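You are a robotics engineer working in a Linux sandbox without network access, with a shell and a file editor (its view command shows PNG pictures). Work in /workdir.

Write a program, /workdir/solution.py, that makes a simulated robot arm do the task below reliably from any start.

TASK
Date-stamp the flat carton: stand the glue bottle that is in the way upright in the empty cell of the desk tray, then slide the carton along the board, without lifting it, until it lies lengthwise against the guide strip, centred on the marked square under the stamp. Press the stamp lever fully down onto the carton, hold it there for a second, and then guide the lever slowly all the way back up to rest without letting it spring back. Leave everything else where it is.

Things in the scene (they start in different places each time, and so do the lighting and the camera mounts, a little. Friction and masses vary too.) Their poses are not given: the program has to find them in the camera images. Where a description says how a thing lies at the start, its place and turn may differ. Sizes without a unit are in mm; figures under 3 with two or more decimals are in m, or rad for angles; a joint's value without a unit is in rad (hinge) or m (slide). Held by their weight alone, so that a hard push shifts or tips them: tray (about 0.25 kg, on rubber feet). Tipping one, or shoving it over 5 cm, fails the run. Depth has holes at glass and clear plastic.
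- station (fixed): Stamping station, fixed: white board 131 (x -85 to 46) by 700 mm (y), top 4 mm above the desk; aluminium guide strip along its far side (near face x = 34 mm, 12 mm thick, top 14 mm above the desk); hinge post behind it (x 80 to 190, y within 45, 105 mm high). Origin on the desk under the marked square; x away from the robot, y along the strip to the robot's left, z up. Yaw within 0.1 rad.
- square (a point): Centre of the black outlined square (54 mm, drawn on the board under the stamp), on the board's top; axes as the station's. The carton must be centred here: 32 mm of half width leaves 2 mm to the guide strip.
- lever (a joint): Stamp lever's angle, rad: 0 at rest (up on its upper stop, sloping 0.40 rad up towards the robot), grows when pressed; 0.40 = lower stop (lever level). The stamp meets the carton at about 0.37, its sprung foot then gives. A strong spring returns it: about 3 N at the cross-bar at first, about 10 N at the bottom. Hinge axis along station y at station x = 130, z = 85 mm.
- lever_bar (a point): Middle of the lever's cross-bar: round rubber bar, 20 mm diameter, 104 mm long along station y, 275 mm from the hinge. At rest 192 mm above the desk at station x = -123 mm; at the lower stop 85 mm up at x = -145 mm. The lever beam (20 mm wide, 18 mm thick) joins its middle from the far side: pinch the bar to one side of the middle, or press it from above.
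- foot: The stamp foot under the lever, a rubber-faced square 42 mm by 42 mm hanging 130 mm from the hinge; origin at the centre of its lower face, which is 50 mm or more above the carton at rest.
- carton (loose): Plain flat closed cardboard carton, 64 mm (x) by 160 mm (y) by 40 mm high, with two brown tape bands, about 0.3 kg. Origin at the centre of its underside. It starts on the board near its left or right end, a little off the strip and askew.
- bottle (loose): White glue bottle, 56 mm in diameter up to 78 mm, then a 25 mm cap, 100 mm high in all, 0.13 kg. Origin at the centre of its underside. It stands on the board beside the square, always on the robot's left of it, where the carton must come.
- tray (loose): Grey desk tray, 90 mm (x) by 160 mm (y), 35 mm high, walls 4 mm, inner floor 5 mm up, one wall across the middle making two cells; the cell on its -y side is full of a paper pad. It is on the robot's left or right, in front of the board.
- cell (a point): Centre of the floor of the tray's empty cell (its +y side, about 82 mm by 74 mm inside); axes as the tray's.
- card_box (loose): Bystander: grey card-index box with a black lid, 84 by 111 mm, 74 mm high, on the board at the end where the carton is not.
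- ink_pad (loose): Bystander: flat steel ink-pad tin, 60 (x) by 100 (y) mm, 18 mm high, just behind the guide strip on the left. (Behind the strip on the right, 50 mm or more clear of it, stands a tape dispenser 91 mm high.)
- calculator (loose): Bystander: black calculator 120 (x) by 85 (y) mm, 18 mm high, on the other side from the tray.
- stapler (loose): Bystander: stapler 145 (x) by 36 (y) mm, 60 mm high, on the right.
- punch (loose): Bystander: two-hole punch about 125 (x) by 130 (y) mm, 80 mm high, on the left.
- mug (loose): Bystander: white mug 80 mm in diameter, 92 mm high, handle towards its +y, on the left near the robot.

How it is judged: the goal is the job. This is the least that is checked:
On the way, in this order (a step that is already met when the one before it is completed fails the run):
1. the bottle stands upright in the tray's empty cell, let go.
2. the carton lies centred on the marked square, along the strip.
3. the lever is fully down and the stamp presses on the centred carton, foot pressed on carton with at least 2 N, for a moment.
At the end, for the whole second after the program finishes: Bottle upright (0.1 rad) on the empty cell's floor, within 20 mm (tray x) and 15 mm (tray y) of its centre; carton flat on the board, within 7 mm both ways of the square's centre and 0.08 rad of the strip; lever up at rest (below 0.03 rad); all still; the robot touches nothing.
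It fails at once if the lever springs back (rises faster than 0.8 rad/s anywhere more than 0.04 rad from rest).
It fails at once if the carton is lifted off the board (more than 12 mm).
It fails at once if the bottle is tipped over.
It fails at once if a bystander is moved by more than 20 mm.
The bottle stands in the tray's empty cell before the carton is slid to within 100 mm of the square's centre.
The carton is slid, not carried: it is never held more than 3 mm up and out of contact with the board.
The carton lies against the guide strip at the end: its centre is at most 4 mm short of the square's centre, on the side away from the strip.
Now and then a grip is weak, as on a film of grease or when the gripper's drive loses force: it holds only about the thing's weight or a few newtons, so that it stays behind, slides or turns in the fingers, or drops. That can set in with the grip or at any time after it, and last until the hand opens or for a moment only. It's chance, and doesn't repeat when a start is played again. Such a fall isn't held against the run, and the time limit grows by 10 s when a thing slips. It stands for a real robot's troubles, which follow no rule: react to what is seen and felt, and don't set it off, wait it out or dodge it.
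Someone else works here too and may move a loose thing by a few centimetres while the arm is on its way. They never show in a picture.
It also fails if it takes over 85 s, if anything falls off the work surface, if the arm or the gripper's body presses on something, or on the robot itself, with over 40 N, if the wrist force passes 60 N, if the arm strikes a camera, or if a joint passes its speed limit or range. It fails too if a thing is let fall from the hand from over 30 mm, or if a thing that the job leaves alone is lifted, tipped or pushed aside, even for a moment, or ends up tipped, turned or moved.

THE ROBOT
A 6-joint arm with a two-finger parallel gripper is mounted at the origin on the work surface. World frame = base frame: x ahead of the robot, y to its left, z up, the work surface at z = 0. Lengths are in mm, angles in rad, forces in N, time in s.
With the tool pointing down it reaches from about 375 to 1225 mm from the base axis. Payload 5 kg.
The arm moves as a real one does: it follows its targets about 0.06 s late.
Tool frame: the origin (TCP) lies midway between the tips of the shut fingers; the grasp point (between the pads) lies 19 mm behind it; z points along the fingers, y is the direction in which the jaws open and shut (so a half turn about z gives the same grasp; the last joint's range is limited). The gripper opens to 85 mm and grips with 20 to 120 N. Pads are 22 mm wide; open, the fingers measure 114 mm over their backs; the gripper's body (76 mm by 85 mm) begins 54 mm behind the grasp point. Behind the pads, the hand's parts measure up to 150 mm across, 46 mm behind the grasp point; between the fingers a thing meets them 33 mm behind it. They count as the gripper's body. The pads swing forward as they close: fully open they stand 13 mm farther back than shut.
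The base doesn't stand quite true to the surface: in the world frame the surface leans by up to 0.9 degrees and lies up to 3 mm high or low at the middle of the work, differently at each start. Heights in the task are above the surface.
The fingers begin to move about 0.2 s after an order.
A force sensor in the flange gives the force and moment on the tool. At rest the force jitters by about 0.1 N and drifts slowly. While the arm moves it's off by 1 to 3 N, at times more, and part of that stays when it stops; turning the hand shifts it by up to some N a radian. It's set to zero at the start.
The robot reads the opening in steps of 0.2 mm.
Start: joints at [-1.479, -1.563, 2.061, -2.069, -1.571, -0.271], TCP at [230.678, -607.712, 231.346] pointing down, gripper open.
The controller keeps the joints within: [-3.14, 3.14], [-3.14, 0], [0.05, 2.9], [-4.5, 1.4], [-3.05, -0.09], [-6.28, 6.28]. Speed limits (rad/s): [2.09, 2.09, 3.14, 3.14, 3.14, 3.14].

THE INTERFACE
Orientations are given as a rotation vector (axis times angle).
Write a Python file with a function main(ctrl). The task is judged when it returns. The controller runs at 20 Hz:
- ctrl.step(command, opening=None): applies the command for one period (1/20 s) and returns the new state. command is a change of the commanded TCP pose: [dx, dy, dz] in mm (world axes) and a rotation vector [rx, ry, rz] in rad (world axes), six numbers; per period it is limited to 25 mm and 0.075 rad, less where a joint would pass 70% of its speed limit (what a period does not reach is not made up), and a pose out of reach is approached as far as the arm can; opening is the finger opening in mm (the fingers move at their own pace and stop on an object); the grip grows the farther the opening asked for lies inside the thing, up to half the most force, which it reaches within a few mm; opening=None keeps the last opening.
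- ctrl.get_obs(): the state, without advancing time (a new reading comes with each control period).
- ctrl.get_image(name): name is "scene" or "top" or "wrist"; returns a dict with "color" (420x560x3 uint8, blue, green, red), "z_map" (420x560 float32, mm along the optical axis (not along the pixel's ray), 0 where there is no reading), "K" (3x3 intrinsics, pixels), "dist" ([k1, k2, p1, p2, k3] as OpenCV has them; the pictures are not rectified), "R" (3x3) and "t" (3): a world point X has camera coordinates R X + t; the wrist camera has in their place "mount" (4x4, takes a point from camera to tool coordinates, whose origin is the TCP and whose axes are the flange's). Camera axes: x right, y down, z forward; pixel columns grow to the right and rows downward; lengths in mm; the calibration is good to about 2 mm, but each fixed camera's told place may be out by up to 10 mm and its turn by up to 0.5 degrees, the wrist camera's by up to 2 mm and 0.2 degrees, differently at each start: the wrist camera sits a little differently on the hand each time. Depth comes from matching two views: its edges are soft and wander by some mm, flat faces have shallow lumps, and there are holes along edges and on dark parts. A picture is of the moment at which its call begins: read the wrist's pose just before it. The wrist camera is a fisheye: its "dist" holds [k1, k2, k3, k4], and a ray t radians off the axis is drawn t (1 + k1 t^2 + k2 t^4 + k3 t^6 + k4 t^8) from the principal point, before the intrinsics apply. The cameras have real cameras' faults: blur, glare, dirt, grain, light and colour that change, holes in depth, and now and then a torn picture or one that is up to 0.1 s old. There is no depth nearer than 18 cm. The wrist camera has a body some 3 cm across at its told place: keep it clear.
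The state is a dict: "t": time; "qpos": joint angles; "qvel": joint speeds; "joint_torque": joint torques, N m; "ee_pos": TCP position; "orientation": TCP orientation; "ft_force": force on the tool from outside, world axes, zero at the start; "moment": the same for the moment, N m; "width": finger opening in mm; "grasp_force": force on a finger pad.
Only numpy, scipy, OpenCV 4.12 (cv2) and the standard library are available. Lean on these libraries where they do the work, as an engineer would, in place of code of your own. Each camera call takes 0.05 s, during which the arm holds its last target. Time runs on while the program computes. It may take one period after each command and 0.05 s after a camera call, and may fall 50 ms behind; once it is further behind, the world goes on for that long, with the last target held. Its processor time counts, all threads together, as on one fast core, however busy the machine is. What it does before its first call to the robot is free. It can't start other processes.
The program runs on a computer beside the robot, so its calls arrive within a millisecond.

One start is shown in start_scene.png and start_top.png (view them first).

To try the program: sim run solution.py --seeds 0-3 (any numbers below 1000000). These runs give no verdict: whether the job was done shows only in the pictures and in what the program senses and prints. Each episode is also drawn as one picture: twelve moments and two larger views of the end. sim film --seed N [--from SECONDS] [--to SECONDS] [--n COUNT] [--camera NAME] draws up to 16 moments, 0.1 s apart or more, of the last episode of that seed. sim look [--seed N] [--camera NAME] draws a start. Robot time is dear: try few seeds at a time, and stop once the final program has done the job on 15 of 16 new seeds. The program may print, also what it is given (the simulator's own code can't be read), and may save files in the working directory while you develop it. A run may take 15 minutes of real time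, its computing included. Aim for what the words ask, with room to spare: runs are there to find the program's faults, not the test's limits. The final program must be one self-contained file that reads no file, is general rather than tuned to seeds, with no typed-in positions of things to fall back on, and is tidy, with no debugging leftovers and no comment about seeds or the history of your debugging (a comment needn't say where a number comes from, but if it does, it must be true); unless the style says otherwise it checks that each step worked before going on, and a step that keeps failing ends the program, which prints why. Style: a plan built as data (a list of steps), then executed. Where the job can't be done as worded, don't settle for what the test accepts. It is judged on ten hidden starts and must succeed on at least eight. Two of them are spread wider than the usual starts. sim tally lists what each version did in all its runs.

```bash
cd /workdir; ls -la; sim --help; nproc; python3 -c "import sys,cv2,scipy,numpy;print(sys.version,cv2.__version__,scipy.__version__,numpy.__version__)"; pip list 2>/dev/null
```

View /workdir/start_scene.png

View /workdir/start_top.png

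```text
total 776
drwxr-xr-x  3 agent agent   4096 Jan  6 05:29 .
drwxr-xr-x 23 root  root    4096 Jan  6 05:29 ..
drwxr-xr-x  2 agent agent   4096 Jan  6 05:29 pics
-rw-r--r--  1 agent agent 298965 Jan  1  1970 start_scene.png
-rw-r--r--  1 agent agent 480298 Jan  1  1970 start_top.png
usage: sim [-h] {run,look,film,tally} ...

positional arguments:
  {run,look,film,tally}

options:
  -h, --help            show this help message and exit
4
3.13.15 (main, Aug  5 2026, 12:25:43) [GCC 15.3.0] 4.12.0 1.16.1 2.3.5
```

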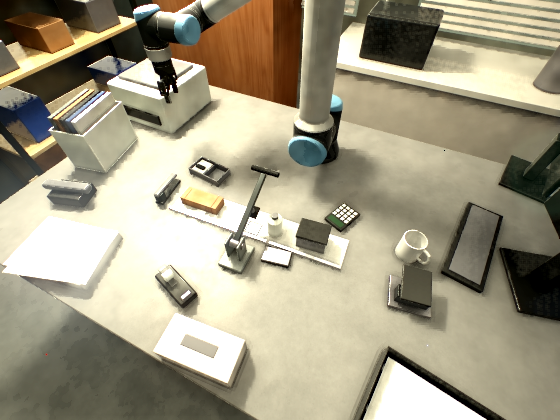

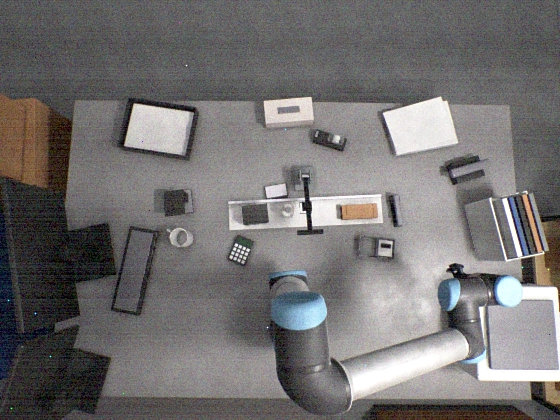

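```bash
cd /workdir; for c in run look film tally; do sim $c --help; done; ls pics; sim tally
```

```text
usage: sim run [-h] [--seeds SEEDS] [--film] program

positional arguments:
  program

options:
  -h, --help     show this help message and exit
  --seeds SEEDS
  --film
usage: sim look [-h] [--seed SEED] [--camera CAMERA]

options:
  -h, --help       show this help message and exit
  --seed SEED
  --camera CAMERA
usage: sim film [-h] [--seed SEED] [--from START] [--to STOP] [--n N]
                [--camera CAMERA]

options:
  -h, --help       show this help message and exit
  --seed SEED
  --from START
  --to STOP
  --n N
  --camera CAMERA
usage: sim tally [-h] [program]

positional arguments:
  program

options:
  -h, --help  show this help message and exit
no runs yet
```

```bash
cd /workdir; time sim look --seed 0; sim look --seed 1 --camera top; sim look --seed 2 --camera wrist; ls -la . pics
```

```text
picture: /workdir/pics/look_1.png
picture: /workdir/pics/look_2.png
picture: /workdir/pics/look_3.png
.:
total 776
drwxr-xr-x  3 agent agent   4096 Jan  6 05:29 .
drwxr-xr-x 23 root  root    4096 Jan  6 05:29 ..
drwxr-xr-x  2 agent agent   4096 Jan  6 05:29 pics
-rw-r--r--  1 agent agent 298965 Jan  1  1970 start_scene.png
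-rw-r--r--  1 agent agent 480298 Jan  1  1970 start_top.png

pics:
total 1008
drwxr-xr-x 2 agent agent   4096 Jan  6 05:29 .
drwxr-xr-x 3 agent agent   4096 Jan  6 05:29 ..
-rw-r--r-- 1 agent agent 476878 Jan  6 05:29 look_1.png
-rw-r--r-- 1 agent agent 285254 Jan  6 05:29 look_2.png
-rw-r--r-- 1 agent agent 254352 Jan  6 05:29 look_3.png

real	0m1.786s
user	0m0.027s
sys	0m0.000s
```

View /workdir/pics/look_1.png

View /workdir/pics/look_2.png

View /workdir/pics/look_3.png

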